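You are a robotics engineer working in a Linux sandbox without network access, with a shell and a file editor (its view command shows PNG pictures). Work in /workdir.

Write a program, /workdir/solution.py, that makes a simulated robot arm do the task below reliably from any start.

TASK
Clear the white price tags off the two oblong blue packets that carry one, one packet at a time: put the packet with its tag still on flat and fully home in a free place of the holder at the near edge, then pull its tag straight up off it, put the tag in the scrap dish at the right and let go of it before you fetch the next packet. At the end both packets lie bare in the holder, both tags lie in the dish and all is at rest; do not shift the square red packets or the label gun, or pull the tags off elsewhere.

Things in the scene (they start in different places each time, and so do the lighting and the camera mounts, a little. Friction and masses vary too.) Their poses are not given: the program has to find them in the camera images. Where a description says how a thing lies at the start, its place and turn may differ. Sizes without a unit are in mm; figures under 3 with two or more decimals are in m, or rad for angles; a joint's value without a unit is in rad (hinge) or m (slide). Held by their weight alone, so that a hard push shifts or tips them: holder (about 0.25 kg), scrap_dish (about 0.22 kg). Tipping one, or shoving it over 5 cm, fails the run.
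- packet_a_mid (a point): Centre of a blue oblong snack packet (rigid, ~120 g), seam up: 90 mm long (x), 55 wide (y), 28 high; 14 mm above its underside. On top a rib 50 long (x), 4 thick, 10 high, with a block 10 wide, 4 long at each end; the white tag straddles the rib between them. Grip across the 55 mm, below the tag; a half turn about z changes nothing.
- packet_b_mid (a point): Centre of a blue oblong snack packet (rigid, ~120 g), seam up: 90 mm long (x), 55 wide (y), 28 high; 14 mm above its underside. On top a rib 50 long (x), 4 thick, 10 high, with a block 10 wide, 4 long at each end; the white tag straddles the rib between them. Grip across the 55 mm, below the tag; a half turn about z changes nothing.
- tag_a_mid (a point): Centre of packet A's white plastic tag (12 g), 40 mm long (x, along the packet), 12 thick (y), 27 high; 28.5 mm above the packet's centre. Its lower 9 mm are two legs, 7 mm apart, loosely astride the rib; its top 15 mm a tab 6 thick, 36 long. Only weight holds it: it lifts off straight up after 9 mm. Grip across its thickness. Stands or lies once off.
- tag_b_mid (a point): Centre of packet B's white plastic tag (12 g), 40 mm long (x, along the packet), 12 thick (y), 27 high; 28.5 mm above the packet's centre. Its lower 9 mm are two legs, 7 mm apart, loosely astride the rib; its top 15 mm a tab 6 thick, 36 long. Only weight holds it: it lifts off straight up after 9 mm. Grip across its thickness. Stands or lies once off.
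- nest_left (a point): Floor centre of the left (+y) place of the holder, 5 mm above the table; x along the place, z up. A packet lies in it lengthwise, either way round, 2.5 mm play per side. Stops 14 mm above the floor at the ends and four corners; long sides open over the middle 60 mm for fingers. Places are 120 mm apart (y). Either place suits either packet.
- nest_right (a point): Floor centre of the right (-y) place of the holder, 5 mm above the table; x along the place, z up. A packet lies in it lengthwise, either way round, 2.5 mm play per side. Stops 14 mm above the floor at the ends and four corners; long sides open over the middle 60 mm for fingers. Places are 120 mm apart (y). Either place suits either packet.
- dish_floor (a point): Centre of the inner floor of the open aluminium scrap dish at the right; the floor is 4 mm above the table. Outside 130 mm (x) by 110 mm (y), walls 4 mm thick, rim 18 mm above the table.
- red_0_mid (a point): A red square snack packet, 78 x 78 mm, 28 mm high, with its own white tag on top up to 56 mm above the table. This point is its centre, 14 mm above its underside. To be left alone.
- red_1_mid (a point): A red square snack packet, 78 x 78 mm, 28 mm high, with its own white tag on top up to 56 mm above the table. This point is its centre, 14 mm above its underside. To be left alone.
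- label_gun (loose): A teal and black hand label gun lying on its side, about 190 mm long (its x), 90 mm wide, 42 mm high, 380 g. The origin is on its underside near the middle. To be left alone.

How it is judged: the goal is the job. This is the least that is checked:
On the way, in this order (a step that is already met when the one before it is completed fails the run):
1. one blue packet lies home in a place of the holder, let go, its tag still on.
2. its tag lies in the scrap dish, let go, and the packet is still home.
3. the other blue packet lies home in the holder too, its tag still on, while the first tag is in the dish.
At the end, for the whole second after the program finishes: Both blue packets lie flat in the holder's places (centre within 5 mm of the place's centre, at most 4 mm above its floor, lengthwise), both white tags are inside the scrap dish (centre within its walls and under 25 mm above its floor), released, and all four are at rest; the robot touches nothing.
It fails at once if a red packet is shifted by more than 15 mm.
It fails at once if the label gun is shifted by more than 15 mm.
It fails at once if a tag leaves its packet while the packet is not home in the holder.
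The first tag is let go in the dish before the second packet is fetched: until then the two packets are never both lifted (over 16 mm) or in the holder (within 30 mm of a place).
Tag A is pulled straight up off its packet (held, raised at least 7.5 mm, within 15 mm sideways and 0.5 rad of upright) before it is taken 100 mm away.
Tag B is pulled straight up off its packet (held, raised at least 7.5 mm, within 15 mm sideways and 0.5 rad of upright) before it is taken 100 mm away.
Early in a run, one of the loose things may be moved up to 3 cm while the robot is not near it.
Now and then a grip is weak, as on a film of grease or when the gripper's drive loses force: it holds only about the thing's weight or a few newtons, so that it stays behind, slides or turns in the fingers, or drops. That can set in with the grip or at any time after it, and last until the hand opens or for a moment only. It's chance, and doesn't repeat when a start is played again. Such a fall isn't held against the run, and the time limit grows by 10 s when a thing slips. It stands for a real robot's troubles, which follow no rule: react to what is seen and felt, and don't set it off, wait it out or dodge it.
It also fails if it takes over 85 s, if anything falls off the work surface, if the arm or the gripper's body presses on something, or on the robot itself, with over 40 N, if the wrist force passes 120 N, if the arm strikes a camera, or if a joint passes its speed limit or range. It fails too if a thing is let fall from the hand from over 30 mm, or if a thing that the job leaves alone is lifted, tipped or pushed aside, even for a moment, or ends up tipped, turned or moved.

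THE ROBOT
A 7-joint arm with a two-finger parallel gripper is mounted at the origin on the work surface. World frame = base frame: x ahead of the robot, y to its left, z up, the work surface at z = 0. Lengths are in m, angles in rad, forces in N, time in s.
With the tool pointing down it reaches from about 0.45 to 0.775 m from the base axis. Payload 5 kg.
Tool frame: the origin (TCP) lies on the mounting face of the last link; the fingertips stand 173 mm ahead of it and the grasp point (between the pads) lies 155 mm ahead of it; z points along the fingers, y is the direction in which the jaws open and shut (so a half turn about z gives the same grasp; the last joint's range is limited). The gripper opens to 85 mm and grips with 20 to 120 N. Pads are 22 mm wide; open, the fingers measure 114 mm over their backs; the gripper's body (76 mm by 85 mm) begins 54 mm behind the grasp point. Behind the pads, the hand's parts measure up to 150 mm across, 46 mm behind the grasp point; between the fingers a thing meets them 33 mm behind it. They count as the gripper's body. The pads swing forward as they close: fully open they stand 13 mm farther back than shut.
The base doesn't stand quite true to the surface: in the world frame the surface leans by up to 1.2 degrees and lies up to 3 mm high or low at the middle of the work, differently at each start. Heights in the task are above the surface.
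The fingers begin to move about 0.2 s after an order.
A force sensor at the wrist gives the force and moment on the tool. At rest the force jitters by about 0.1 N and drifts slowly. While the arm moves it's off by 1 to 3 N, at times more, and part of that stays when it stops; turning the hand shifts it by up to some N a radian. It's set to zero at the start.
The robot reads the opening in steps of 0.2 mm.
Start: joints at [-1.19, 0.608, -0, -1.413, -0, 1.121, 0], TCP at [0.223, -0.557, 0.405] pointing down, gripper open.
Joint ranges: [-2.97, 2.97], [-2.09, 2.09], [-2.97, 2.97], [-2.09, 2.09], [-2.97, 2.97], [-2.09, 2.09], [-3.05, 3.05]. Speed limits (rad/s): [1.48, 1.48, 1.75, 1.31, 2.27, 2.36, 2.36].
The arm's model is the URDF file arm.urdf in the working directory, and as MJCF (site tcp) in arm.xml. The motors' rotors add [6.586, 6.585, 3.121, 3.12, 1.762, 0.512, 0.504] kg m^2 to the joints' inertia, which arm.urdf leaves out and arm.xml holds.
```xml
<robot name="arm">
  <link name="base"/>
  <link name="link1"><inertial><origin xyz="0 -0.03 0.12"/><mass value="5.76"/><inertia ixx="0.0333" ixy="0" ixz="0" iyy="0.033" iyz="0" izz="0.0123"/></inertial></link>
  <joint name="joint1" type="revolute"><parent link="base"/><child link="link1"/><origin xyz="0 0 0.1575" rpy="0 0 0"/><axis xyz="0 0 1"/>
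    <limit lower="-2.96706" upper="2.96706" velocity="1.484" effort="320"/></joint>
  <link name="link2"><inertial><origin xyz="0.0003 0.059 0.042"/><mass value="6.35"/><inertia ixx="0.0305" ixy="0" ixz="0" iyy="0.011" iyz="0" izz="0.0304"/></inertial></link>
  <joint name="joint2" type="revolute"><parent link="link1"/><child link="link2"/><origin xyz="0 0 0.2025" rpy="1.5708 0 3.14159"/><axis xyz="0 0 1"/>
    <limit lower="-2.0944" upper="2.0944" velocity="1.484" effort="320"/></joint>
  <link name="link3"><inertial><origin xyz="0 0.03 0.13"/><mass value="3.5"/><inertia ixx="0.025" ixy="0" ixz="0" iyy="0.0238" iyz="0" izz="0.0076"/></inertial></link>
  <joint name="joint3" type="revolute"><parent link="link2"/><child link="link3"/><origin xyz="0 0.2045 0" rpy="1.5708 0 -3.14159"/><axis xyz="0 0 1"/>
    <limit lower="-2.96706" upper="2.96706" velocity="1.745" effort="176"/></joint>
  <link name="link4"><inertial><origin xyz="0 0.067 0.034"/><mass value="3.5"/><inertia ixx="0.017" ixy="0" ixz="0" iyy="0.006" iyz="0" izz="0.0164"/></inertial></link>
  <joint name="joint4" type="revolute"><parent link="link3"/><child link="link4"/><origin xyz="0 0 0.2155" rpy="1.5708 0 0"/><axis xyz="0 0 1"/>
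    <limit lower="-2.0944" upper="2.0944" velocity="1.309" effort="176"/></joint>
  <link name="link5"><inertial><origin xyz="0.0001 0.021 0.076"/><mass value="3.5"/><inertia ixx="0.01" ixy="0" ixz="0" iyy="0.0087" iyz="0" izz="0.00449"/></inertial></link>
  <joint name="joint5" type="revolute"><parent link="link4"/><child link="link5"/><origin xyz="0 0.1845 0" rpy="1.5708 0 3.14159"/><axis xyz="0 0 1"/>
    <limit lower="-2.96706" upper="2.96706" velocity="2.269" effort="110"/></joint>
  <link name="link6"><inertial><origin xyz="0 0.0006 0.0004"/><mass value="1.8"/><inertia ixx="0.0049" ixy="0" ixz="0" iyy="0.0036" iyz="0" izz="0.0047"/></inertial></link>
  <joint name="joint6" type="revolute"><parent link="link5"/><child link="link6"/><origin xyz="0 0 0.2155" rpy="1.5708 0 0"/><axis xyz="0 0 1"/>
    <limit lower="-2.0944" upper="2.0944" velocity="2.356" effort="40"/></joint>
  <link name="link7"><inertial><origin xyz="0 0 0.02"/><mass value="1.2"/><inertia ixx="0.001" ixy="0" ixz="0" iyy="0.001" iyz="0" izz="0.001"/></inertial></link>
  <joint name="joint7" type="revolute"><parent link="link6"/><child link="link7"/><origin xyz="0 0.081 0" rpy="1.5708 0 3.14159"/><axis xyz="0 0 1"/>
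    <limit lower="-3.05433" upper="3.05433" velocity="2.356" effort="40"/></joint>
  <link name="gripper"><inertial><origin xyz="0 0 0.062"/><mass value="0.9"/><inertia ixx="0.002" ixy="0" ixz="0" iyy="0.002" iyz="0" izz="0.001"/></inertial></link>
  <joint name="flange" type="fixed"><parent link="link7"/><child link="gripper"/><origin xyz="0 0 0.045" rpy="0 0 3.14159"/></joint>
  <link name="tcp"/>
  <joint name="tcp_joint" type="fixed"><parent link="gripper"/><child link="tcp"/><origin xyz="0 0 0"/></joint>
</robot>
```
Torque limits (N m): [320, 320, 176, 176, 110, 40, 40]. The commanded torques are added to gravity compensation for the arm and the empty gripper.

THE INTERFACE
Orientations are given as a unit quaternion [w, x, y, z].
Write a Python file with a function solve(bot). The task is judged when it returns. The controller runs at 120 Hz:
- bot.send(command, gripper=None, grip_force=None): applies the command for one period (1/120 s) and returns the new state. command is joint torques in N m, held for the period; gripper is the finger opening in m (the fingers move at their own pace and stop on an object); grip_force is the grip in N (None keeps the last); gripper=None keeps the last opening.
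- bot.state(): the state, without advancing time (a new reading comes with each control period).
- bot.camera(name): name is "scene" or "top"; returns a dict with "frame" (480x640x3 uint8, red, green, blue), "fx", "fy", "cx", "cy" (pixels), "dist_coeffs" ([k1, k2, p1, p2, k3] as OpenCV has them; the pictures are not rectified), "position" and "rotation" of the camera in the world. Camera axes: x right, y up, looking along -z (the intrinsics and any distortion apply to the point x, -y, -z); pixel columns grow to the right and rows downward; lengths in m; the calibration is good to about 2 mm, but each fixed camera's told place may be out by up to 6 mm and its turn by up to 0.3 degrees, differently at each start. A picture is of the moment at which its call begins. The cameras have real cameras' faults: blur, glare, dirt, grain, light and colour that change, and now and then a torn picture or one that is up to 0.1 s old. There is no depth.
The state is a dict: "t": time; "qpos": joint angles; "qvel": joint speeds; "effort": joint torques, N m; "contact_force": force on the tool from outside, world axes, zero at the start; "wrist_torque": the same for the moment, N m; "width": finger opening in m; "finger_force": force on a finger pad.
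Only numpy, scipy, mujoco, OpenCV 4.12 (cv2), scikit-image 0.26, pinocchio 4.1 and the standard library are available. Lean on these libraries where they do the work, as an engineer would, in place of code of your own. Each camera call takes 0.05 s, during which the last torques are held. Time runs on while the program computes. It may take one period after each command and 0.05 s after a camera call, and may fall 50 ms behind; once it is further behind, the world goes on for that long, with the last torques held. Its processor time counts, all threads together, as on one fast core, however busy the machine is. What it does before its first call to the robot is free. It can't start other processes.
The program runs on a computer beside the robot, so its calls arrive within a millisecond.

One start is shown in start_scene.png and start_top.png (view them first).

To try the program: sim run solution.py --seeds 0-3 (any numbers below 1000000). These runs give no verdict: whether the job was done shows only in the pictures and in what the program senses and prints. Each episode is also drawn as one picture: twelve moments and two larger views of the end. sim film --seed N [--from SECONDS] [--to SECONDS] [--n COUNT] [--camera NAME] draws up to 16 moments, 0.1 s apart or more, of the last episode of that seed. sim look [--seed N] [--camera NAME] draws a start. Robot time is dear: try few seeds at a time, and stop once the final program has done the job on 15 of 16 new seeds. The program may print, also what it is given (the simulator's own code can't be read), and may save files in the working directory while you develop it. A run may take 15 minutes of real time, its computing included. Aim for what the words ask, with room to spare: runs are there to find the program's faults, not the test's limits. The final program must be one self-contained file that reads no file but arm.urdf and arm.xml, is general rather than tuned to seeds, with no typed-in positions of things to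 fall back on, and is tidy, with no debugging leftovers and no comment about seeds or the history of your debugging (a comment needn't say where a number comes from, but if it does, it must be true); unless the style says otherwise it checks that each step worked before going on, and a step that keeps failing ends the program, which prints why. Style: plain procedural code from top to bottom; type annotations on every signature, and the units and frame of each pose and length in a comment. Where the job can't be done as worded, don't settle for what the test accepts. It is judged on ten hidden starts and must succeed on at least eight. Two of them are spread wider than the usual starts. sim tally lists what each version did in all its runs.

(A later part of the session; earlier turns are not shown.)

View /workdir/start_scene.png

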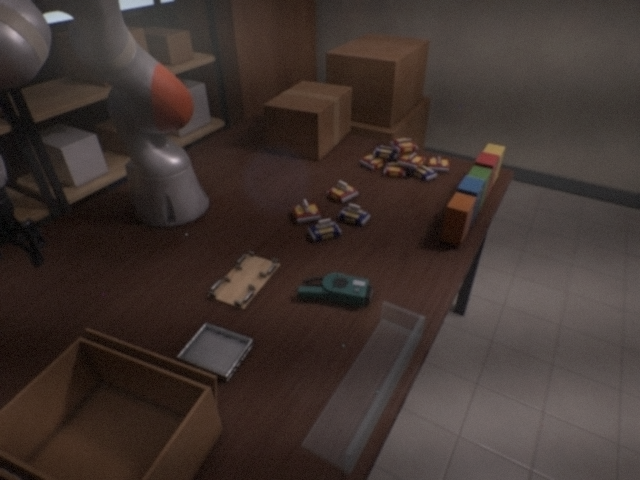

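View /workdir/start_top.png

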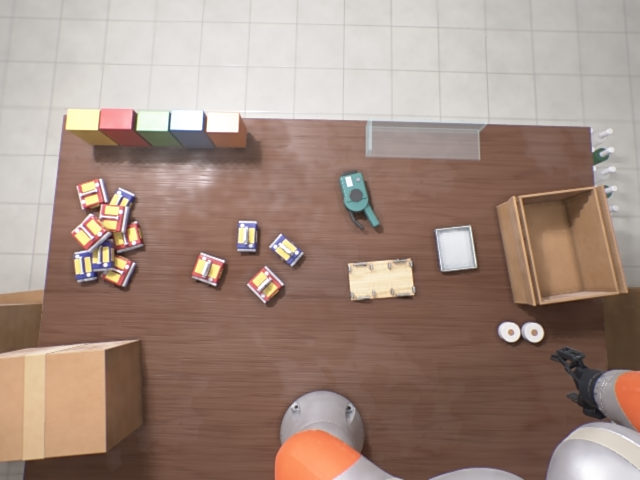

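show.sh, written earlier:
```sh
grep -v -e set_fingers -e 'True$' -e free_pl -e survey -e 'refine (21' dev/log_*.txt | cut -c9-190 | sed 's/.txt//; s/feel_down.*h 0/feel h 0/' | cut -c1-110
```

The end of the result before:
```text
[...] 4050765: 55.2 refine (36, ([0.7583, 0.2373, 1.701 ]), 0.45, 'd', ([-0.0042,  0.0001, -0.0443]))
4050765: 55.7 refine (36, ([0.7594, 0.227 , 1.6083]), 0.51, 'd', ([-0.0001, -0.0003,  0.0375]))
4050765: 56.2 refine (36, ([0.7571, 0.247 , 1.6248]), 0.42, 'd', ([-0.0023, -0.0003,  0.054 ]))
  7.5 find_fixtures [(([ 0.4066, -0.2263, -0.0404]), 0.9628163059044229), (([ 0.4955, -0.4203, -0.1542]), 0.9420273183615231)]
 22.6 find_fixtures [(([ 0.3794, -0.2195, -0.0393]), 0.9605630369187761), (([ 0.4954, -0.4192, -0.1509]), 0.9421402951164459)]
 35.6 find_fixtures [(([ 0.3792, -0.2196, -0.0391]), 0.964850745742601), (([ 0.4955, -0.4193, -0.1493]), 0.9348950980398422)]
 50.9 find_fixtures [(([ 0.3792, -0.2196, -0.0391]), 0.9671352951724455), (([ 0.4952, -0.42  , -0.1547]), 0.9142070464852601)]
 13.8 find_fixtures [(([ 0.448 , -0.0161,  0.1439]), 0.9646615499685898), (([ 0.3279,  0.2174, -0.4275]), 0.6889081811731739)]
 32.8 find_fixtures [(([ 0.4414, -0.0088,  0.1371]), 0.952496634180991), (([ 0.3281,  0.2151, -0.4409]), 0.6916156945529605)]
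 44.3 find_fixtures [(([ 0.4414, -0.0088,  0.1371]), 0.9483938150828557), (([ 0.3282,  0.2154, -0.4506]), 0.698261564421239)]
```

```bash
cd /workdir && cat dev/task.py
```

```bash
cd /workdir && cat dev/head.py dev/vision.py
```

```bash
cd /workdir && cat dev/motion.py dev/dbg.py dev/show.sh dev/t7.py; sim tally
```

```text

# ---------------------------------------------------------------- getting to know the workplace

def calibrate_camera(arm: Arm, empty: View) -> Array:
    """Correction of the camera's told pose (m, rad, world), from where it sees the fingers."""
    arm.opening = SHOW_OPENING
    own = np.array([corners for corners, _ in HAND])
    points, pixels, weights = [], [], []
    for x, y, lean in SHOW_POSES:
        rot = (turn_z(np.arctan2(y, x)) @ pin.exp3(np.array([-lean, 0.0, 0.0]))
               @ hand_down(np.zeros(3), np.pi / 2))
        move(arm, np.array([x, y, 0.11]), rot)
        view = take_picture(arm)
        drawn = project(view, own @ rot.T + arm.pos)
        guess = pixels[-1] - project(view, points[-1]) if points else np.zeros(2)
        shift, quality = fit_picture(view, HAND, lambda s: drawn + guess + s, 2,
                                     [WRIST @ rot.T + arm.pos], empty.image)
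        if quality > 0.4 and np.linalg.norm(guess + shift) < 7:
            points.append(arm.pos - 0.03 * rot[:, 2])
            pixels.append(project(view, points[-1]) + guess + shift)
            weights.append(1 / (0.1 + 0.8 * (1 - quality)))     # 1/px
        rest(arm)
    if not points:
        raise StepFailed("cannot see the fingers in the top camera")
    spread = np.repeat([0.003, 0.0025], 3)      # m and rad: how far out the told pose usually is

    def misfit(scaled: Array) -> Array:
        errors = project(corrected(empty, scaled * spread), np.array(points)) - pixels
        return np.concatenate([(errors * np.array(weights)[:, None]).ravel(), scaled])

    return least_squares(misfit, np.zeros(6)).x * spread


def look(arm: Arm, cell: Cell) -> View:
    """A picture with the corrected camera pose."""
    return corrected(take_picture(arm), cell.correction)


def best_fits(arm: Arm, guesses: Iterable[Array], fit: Callable[[Array], Fit], count: int = 1) -> list[Fit]:
    """Fit guessed spots until count different ones fit well; return the best. Steadies the arm meanwhile."""
    fits: list[Fit] = []
    for guess in guesses:
        rest(arm)
        ranked = sorted([*fits, fit(guess)], key=lambda found: -found[1])
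        fits = [found for rank, found in enumerate(ranked)
                if all(np.linalg.norm((found[0] - better)[:2]) > 0.05 for better, _ in ranked[:rank])][:count]
        if len(fits) == count and fits[-1][1] > GOOD_FIT:
            break
    rest(arm)
    return fits


def sure_spots(fits: list[Fit], count: int, name: str) -> list[Array]:
    """The spots of the fits, provided that there are count good ones."""
    if len(fits) < count or min(quality for _, quality in fits) < FAIR_FIT:
        raise StepFailed(f"cannot see {name}")
    return [spot for spot, _ in fits]


def fit_fixtures(arm: Arm, view: View, plane: Array, last: Sequence[Array],
                 hidden: Sequence[Array]) -> list[Fit]:
    """The holder and the dish in one view: near their last spots if there are any, else anywhere."""
    fits: list[Fit] = []
    for index, shape in enumerate((HOLDER, DISH)):
        taken = [beside(spot, 0.0, side * NEST_SIDE)
                 for spot, quality in fits if quality > FAIR_FIT for side in (-1, 0, 1)]
        guesses = (fixture_guesses(view, plane, shape, last[index]) if last
                   else search(view, plane, WORK_AREA, shape, FIXTURE_YAWS, 5, taken))
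        fits += best_fits(arm, guesses, partial(refine, view, plane, shape, hidden=hidden))
    return fits


def find_fixtures(arm: Arm, view: View, plane: Array, last: Sequence[Array] = (),
                  hidden: Sequence[Array] = ()) -> list[Fit]:
    """Like fit_fixtures in the top view, but the scene camera steps in for one that glare hides."""
    fits = fit_fixtures(arm, view, plane, last, hidden)
    if min(quality for _, quality in fits) > CLEAR_FIT:
        return fits
    oblique = fit_fixtures(arm, take_picture(arm, "scene"), plane, last, hidden)
    for this, other in ((0, 1), (1, 0)):
        spot, quality = oblique[this]
        if fits[this][1] <= CLEAR_FIT and quality > FAIR_FIT:
            if last and min(fits[other][1], oblique[other][1]) > CLEAR_FIT:
                spot = spot + (fits[other][0] - oblique[other][0]) * [1, 1, 0]      # the camera's own error
            fits[this] = spot, quality
    return fits


def survey(arm: Arm, view: View, correction: Array) -> Cell:
    """Find the holder, the dish and the packets, taking the table as level for now."""
    view, level = corrected(view, correction), np.zeros(3)
    holder, dish = sure_spots(find_fixtures(arm, view, level), 2, "the holder and the dish")
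    taken = [dish, *[beside(holder, 0.0, side * NEST_SIDE) for side in (-1, 0, 1)]]
    guesses = packet_guesses(view, level, PACKET_AREA, 2, taken)
    blues = sure_spots(best_fits(arm, guesses, partial(refine_packet, view, level), 2), 2, "two blue packets")
    blues.sort(key=lambda spot: np.linalg.norm((spot - holder)[:2]))
    reds = search(view, level, PACKET_AREA, RED_PACKET, PACKET_YAWS, 2, taken + blues)
    rest(arm)
    return Cell(correction, view, level, holder, dish, blues, reds)


def free_places(cell: Cell) -> list[Array]:
    """Spots of bare table, within easy reach and as near as may be to TOUCH_WISHES."""
    picture = table_map(cell.overview, cell.plane, WORK_AREA, 0.03)
    points = map_points(WORK_AREA, picture)
    room = cv2.distanceTransform((~gun_pixels(picture)).astype(np.uint8), cv2.DIST_L2, 5) * MAP_STEP - 0.01
    for spot, length, width in [(cell.holder, 0.11, 0.19), (cell.dish, 0.13, 0.11),
                                *[(spot, 0.09, 0.08) for spot in cell.reds + cell.waiting]]:
        room = np.minimum(room, distance_to(points, spot, length, width))
    radius = np.linalg.norm(points, axis=-1)
    cost = 10 * np.maximum(0.08 - room, 0)
    cost[(radius < 0.46) | (radius > 0.75) | (np.abs(points[..., 1]) > 0.42)] = np.inf
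    nearest = [np.argmin(cost + np.linalg.norm(points - wish, axis=-1)) for wish in TOUCH_WISHES]
    return [np.array([x, y, np.arctan2(y, x)]) for x, y in points.reshape(-1, 2)[nearest]]


def measure_table(arm: Arm, cell: Cell) -> Array:
    """The table's plane, from touching it with the shut fingers. Ends above the dish."""
    places = [(spot, 0.0) for spot in free_places(cell)] + [(cell.dish, DISH_FLOOR)]
    arm.opening = 0.0
    rest(arm)
    touches = []    # m, world
    for spot, floor in places:
        level = floor + tip_reach(0.0)      # m, height of the grasp point when the fingers touch
        go_over(arm, cell.plane, spot, TRAVEL, spot[2])
        lower(arm, cell.plane, level + 0.013, 0.9)
        felt = feel_down(arm, cell.plane, level - 0.015) is not None
        touches.append(measured_pose(arm)[0] - level * UP)
        go_to_height(arm, cell.plane, TRAVEL)
        if not felt or touches[-1][2] > 0.017:
            raise StepFailed("the table is not at the height where it should be")
    touches = np.array(touches)
    middle = touches.mean(axis=0)
    slopes = np.linalg.lstsq(np.vstack([(touches - middle)[:, :2], 0.015 * np.eye(2)]),
                             np.append((touches - middle)[:, 2], [0, 0]), rcond=None)[0]
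    return np.append(middle[2] - slopes @ middle[:2], slopes)


def get_bearings(arm: Arm) -> Cell:
    """Correct the camera, find the things and measure the table."""
    start_pos, start_rot = arm.pos, arm.rot     # m and axes, world: clear of the camera's view
    view = take_picture(arm)
    correction = calibrate_camera(arm, view)
    try:
        cell = survey(arm, view, correction)
    except StepFailed as failure:
        print(f"Looking once more: {failure}.")
        move(arm, start_pos, start_rot)
        cell = survey(arm, take_picture(arm), correction)
    cell.plane = measure_table(arm, cell)
    return cell


def nest(cell: Cell, side: int) -> Array:
    """The spot of a place in the holder: side -1 is the right one, +1 the left."""
    return beside(cell.holder, 0.0, side * NEST_SIDE)


def seated(cell: Cell) -> list[Array]:
    """The spots of the packets in the holder."""
    return [nest(cell, side) for side in cell.filled]


def follow_fixtures(arm: Arm, cell: Cell, view: View) -> None:
    """Update the spots of the holder and the dish, if they are seen well."""
    cover = block(0, 0, 115, 85, 0, 35, "", "")     # a packet and its shadow
    packets = [corners_at(cover, cell.plane, spot) for spot in seated(cell) + cell.waiting]
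    (holder, holder_quality), (dish, dish_quality) = find_fixtures(arm, view, cell.plane,
                                                                   [cell.holder, cell.dish], packets)
    # A partly covered holder is measured less exactly: believe only a clear shift.
    if holder_quality > FAIR_FIT and (not cell.filled or np.linalg.norm((holder - cell.holder)[:2]) > 0.004):
        cell.holder = holder
    if dish_quality > FAIR_FIT:
        cell.dish = dish


def stand_aside(arm: Arm, cell: Cell) -> None:
    """Lift the hand and swing it past the dish, out of the camera's way."""
    go_to_height(arm, cell.plane, TRAVEL)
    azimuth = np.arctan2(cell.dish[1], cell.dish[0]) - 0.3
    go_over(arm, cell.plane, turn_z(azimuth) @ [0.5, 0.0, 0.0], 0.25, azimuth)


# ---------------------------------------------------------------- packets

def lying_height(cell: Cell, spot: Array) -> float:
    """Likely height (m) of the underside of a loose packet at the spot: more than 0 if on the holder."""
    return 0.012 if distance_to(spot[:2], cell.holder, 0.11, 0.19) < 0.015 else 0.0


def find_packet(arm: Arm, cell: Cell, view: View, reach: float) -> Fit:
    """The best fit for the next packet, within reach (m) of where it was last."""
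    def fit(guess: Array) -> Fit:
        height = lying_height(cell, guess)
        return refine_packet(view, cell.plane, guess, height, cell.overview.image if height else None)

    guesses = packet_guesses(view, cell.plane, area_about(cell.waiting[0], reach + 0.065), 1,
                             seated(cell) + cell.waiting[1:] + cell.reds)
    return best_fits(arm, guesses, fit)[0]


def packet_lost(arm: Arm) -> bool:
    """Whether the fingers have shut further than a packet allows."""
    return arm.state["width"] < PACKET_WIDTH - 0.005


def carry_packet(arm: Arm, cell: Cell, height: float, side: int) -> bool:
    """Pick up the next packet, whose underside is at a height (m), and bring it over a place."""
    spot, target = cell.waiting[0], nest(cell, side)
    wrist = np.arctan2(target[1], target[0]) - target[2]
    arm.opening, arm.grip = PACKET_WIDTH + 0.015, 45.0
    arm.pitch = 1.15 * lean_needed(target)      # the packet then stays level at a place close to the base
    go_over(arm, cell.plane, spot, TRAVEL, handy_yaw(spot, wrist))
    if not lower(arm, cell.plane, height + PACKET_HOLD, 0.55):
        return False
    # The order stops well short of shut, so that the fingers cannot take the tag if the packet slips.
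    if abs(set_fingers(arm, PACKET_WIDTH - 0.018) - PACKET_WIDTH) > 0.004:
        return False
    go_to_height(arm, cell.plane, TRAVEL, 0.7)
    if not packet_lost(arm):
        go_over(arm, cell.plane, target, TRAVEL, target[2])
    cell.waiting[0] = np.append(arm.held_at[:2], target[2])
    return not packet_lost(arm)


def push_home(arm: Arm, cell: Cell) -> bool:
    """Lower the packet into the place below, stepping away from any stop that it lands on.

    Returns whether it was felt to stop at the height of the floor.
    """
    home = NEST_FLOOR + PACKET_HOLD     # m, height of the grasp point
    axes = surface_axes(cell.plane, cell.holder[2])
    lower(arm, cell.plane, home + 0.020)
    if packet_lost(arm):
        return False
    load = feel_down(arm, cell.plane, home - 0.009, 3.0)
    for _ in range(7):
        if load is None or packet_lost(arm) or hand_height(arm, cell.plane) < home + 0.011:
            break
        lever = GRASP_POINT * arm.rot[:, 2] - PACKET_HOLD * axes[:, 2]      # m, world: TCP to underside
        force, moment = axes.T @ load[:3], axes.T @ (load[3:] - np.cross(lever, load[:3]))
        contact = np.array([-moment[1], moment[0], 0.0]) / force[2]         # m from its centre, holder axes
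        away = -contact / [0.045, 0.0275, 1.0]
        go_to_height(arm, cell.plane, hand_height(arm, cell.plane) + 0.003)
        move(arm, arm.pos + 0.003 * axes @ away / np.linalg.norm(away), arm.rot)
        load = feel_down(arm, cell.plane, home - 0.009, 3.0)
    if load is not None and hand_height(arm, cell.plane) > home + 0.002:
        feel_down(arm, cell.plane, home - 0.002, 5.0)       # levels a packet that has turned in the fingers
    return load is not None and not packet_lost(arm) and abs(hand_height(arm, cell.plane) - home) < 0.002


def feel_tag_top(arm: Arm, cell: Cell) -> float | None:
    """How much higher (m) the tag below the hand stands than on a packet that is home; None if no tag."""
    level = NEST_FLOOR + TAG_TOP + tip_reach(0.0) + 0.011 * arm.pitch       # m, height of the grasp point
    go_to_height(arm, cell.plane, level + 0.022)
    set_fingers(arm, 0.0)
    felt = feel_down(arm, cell.plane, level - 0.004, 3.0) is not None
    excess = hand_height(arm, cell.plane) - level
    go_to_height(arm, cell.plane, TRAVEL)
    set_fingers(arm, 0.03)
    return excess if felt else None


def place_packet(arm: Arm, cell: Cell, side: int) -> bool:
    """Try once to put the next packet into a place and let go; return whether it is home."""
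    height = lying_height(cell, cell.waiting[0])
    arrived = carry_packet(arm, cell, height, side)
    felt_home = arrived and push_home(arm, cell) and height == 0
    set_down = not packet_lost(arm)
    set_fingers(arm, PACKET_WIDTH + 0.015)
    if felt_home or not arrived:
        return felt_home
    excess = feel_tag_top(arm, cell)
    if excess is None and set_down:
        raise StepFailed("a packet has lost its tag on the way to the holder")
    return excess is not None and excess < 0.0025


def seat_packet(arm: Arm, cell: Cell, side: int) -> None:
    """Put the next packet home in a place. Ends with the open fingers in line with its tag."""
    for attempt in range(ATTEMPTS):
        stand_aside(arm, cell)
        view = look(arm, cell)
        if attempt == 0:
            cell.overview = view
        spot, quality = find_packet(arm, cell, view, 0.14 if attempt else 0.05)
        if quality < FAIR_FIT:
            print("The next packet is not to be seen lying flat.")
            continue
        cell.waiting[0] = spot
        follow_fixtures(arm, cell, view)
        if place_packet(arm, cell, side):
            cell.waiting.pop(0)
            cell.filled.append(side)
            return
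        print("The packet slipped or did not go home.")
    raise StepFailed(f"no packet went home in the holder in {ATTEMPTS} attempts")


# ---------------------------------------------------------------- tags

def tag_lost(arm: Arm) -> bool:
    """Whether the fingers have shut further than a tag allows."""
    return arm.state["width"] < 0.003


def pull_tag(arm: Arm, cell: Cell) -> bool:
    """Grip the tag below the hand and lift it straight off its packet; try again if it stays behind."""
    arm.grip = 30.0
    go_to_height(arm, cell.plane, NEST_FLOOR + TAG_HOLD)
    for _ in range(ATTEMPTS):
        if set_fingers(arm, 0.0) > 0.015 or tag_lost(arm):
            break
        go_to_height(arm, cell.plane, TRAVEL, 0.45)
        if not tag_lost(arm):
            return True
        print("The tag slipped; gripping it again.")
        set_fingers(arm, 0.04)
        if not lower(arm, cell.plane, NEST_FLOOR + TAG_HOLD, 0.5):
            break
    set_fingers(arm, 0.04)
    return False


def lay_tag(arm: Arm, cell: Cell, side: int) -> bool:
    """Carry the held tag to one corner of the dish (side -1 or +1), set it on the floor and let go."""
    target = beside(cell.dish, side * 0.020, side * 0.014)
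    go_over(arm, cell.plane, target, TRAVEL, target[2])
    if tag_lost(arm):
        return False
    tips_down = DISH_FLOOR + tip_reach(arm.state["width"])
    lower(arm, cell.plane, tips_down + 0.021)
    feel_down(arm, cell.plane, tips_down + 0.001, 2.5)
    held = not tag_lost(arm)
    set_fingers(arm, arm.state["width"] + 0.016)
    return held


def find_stray_tag(arm: Arm, cell: Cell, near: Array) -> tuple[Array, float] | None:
    """Spot and width (m) of a white patch that has appeared near a point (m, world), if any."""
    area = area_about(near, 0.15)
    now, before = (table_map(view, cell.plane, area, 0.02).min(axis=2)
                   for view in (look(arm, cell), cell.overview))
    points = map_points(area, now)
    before = before * np.median(now / (before + 1))
    on_packet = distance_to(points, seated(cell)[-1], 0.094, 0.059) == 0
    if on_packet.any():
        before[on_packet] = np.median(now[on_packet])
    gain = now - before
    whiter = gain > np.maximum(12, 0.45 * (np.percentile(now, 99.5) - before))
    whiter = cv2.morphologyEx(whiter.astype(np.uint8), cv2.MORPH_OPEN, np.ones((3, 3), np.uint8))
    count, labels = cv2.connectedComponents(whiter, connectivity=4)
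    patches = [labels == label for label in range(1, count)]
    patches = [mask for mask in patches if 250e-6 < mask.sum() * MAP_STEP ** 2 < 2500e-6]     # m^2
    rest(arm)
    if not patches:
        return None
    pixels = points[max(patches, key=lambda mask: gain[mask].sum())]
    spread, axes = np.linalg.eigh(np.cov(pixels.T))
    return (np.append(pixels.mean(axis=0), np.arctan2(axes[1, 1], axes[0, 1])),
            float(np.sqrt(12 * spread[0])))


def highest_under(cell: Cell, spot: Array, length: float, width: float) -> float:
    """Height (m) of the highest known thing within a rectangle (m) lying at the spot."""
    outline = corners_at(patch(0, 0, 1000 * length, 1000 * width, 0, ""), cell.plane, spot)[0]
    area = area_about(spot, 0.12)
    picture = table_map(cell.overview, cell.plane, area, 0.02)
    inside = distance_to(map_points(area, picture), spot, length, width) < 0.002
    highest = GUN_HEIGHT if gun_pixels(picture)[inside].any() else 0.0
    for shape, at, height in [(HOLDER, cell.holder, 0.0), (DISH, cell.dish, 0.0),
                              *[(BARE_PACKET, packet, NEST_FLOOR) for packet in seated(cell)],
                              *[(BLUE_PACKET, packet, 0.0) for packet in cell.waiting],
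                              *[(RED_PACKET, packet, 0.0) for packet in cell.reds]]:
        for (own, paint), face in zip(shape, corners_at(shape, cell.plane, at)):
            if paint in PAINT and cv2.intersectConvexConvex(np.float32(1000 * outline[:, :2]),
                                                            np.float32(1000 * face[:, :2]))[0] > 0:
                highest = max(highest, height + own[0, 2])
    return highest


def pick_stray_tag(arm: Arm, cell: Cell, spot: Array, width: float) -> bool:
    """Pick up a tag of a width (m) at the spot, from the side where the fingers can get lowest."""
    grips = []      # height of what is under the fingers (m), spot, size of the tag between them (m)
    for along in (0.0, 0.008, -0.008):
        for turn, size in ((0.0, min(width, 0.027)), (np.pi / 2, 0.040)):
            grip = beside(spot + [0.0, 0.0, turn], along, 0.0)
            ground = max(highest_under(cell, beside(grip, 0.0, side * (size / 2 + 0.009)), 0.024, 0.014)
                         for side in (-1, 1))
            grips.append((ground, grip, size))
    ground, grip, size = min(grips, key=lambda option: option[0])
    rest(arm)
    if ground >= GUN_HEIGHT and distance_to(spot[:2], seated(cell)[-1], 0.09, 0.055) > 0:
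        raise StepFailed("a dropped tag lies too close to other things to be picked up")
    arm.opening, arm.pitch = size + 0.014, 0.0
    go_over(arm, cell.plane, grip, TRAVEL, handy_yaw(grip))
    level = ground + tip_reach(arm.opening)
    lower(arm, cell.plane, level + 0.016)
    feel_down(arm, cell.plane, level - 0.002, 3.0)
    swing = tip_reach(size - 0.01) - tip_reach(arm.opening)
    go_to_height(arm, cell.plane, hand_height(arm, cell.plane) + swing + 0.001)
    set_fingers(arm, 0.0)
    go_to_height(arm, cell.plane, TRAVEL, 0.6)
    return not tag_lost(arm)


def scrap_tag(arm: Arm, cell: Cell, side: int) -> None:
    """Move the tag of the packet below the hand into the dish, picking it up again if it drops."""
    held = pull_tag(arm, cell)
    for _ in range(ATTEMPTS):
        if held and lay_tag(arm, cell, side):
            return
        print("The tag was dropped; looking for it.")
        dropped_at = arm.held_at
        stand_aside(arm, cell)
        stray = find_stray_tag(arm, cell, dropped_at)
        if distance_to(stray[0][:2] if stray else dropped_at[:2], cell.dish, 0.122, 0.102) == 0:
            print("It lies in the dish." if stray else "It fell over the dish and is seen nowhere else.")
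            return
        held = stray is not None and pick_stray_tag(arm, cell, *stray)
    raise StepFailed("could not get a dropped tag into the dish")


# ---------------------------------------------------------------- the job

def check_result(arm: Arm, cell: Cell) -> None:
    """Look whether both packets still lie in their places."""
    stand_aside(arm, cell)
    view = look(arm, cell)
    for side in cell.filled:
        spot, quality = refine(view, cell.plane, BARE_PACKET, nest(cell, side), NEST_FLOOR)
        rest(arm)
        if quality < 0.4 or np.linalg.norm((spot - nest(cell, side))[:2]) > 0.008:
            raise StepFailed("a packet does not seem to lie in its place any more")


def solve(bot: Any) -> None:
    """Do the job, or stop and say why not."""
    cv2.setNumThreads(1)
    arm = load_arm(bot)
    try:
        cell = get_bearings(arm)
        for side in (-1, 1):
            seat_packet(arm, cell, side)
            scrap_tag(arm, cell, side)
        check_result(arm, cell)
        print("Done: both packets are seen in the holder and both tags went into the dish.")
    except StepFailed as failure:
        print(f"Stopped: {failure}.")
    rest(arm)
```

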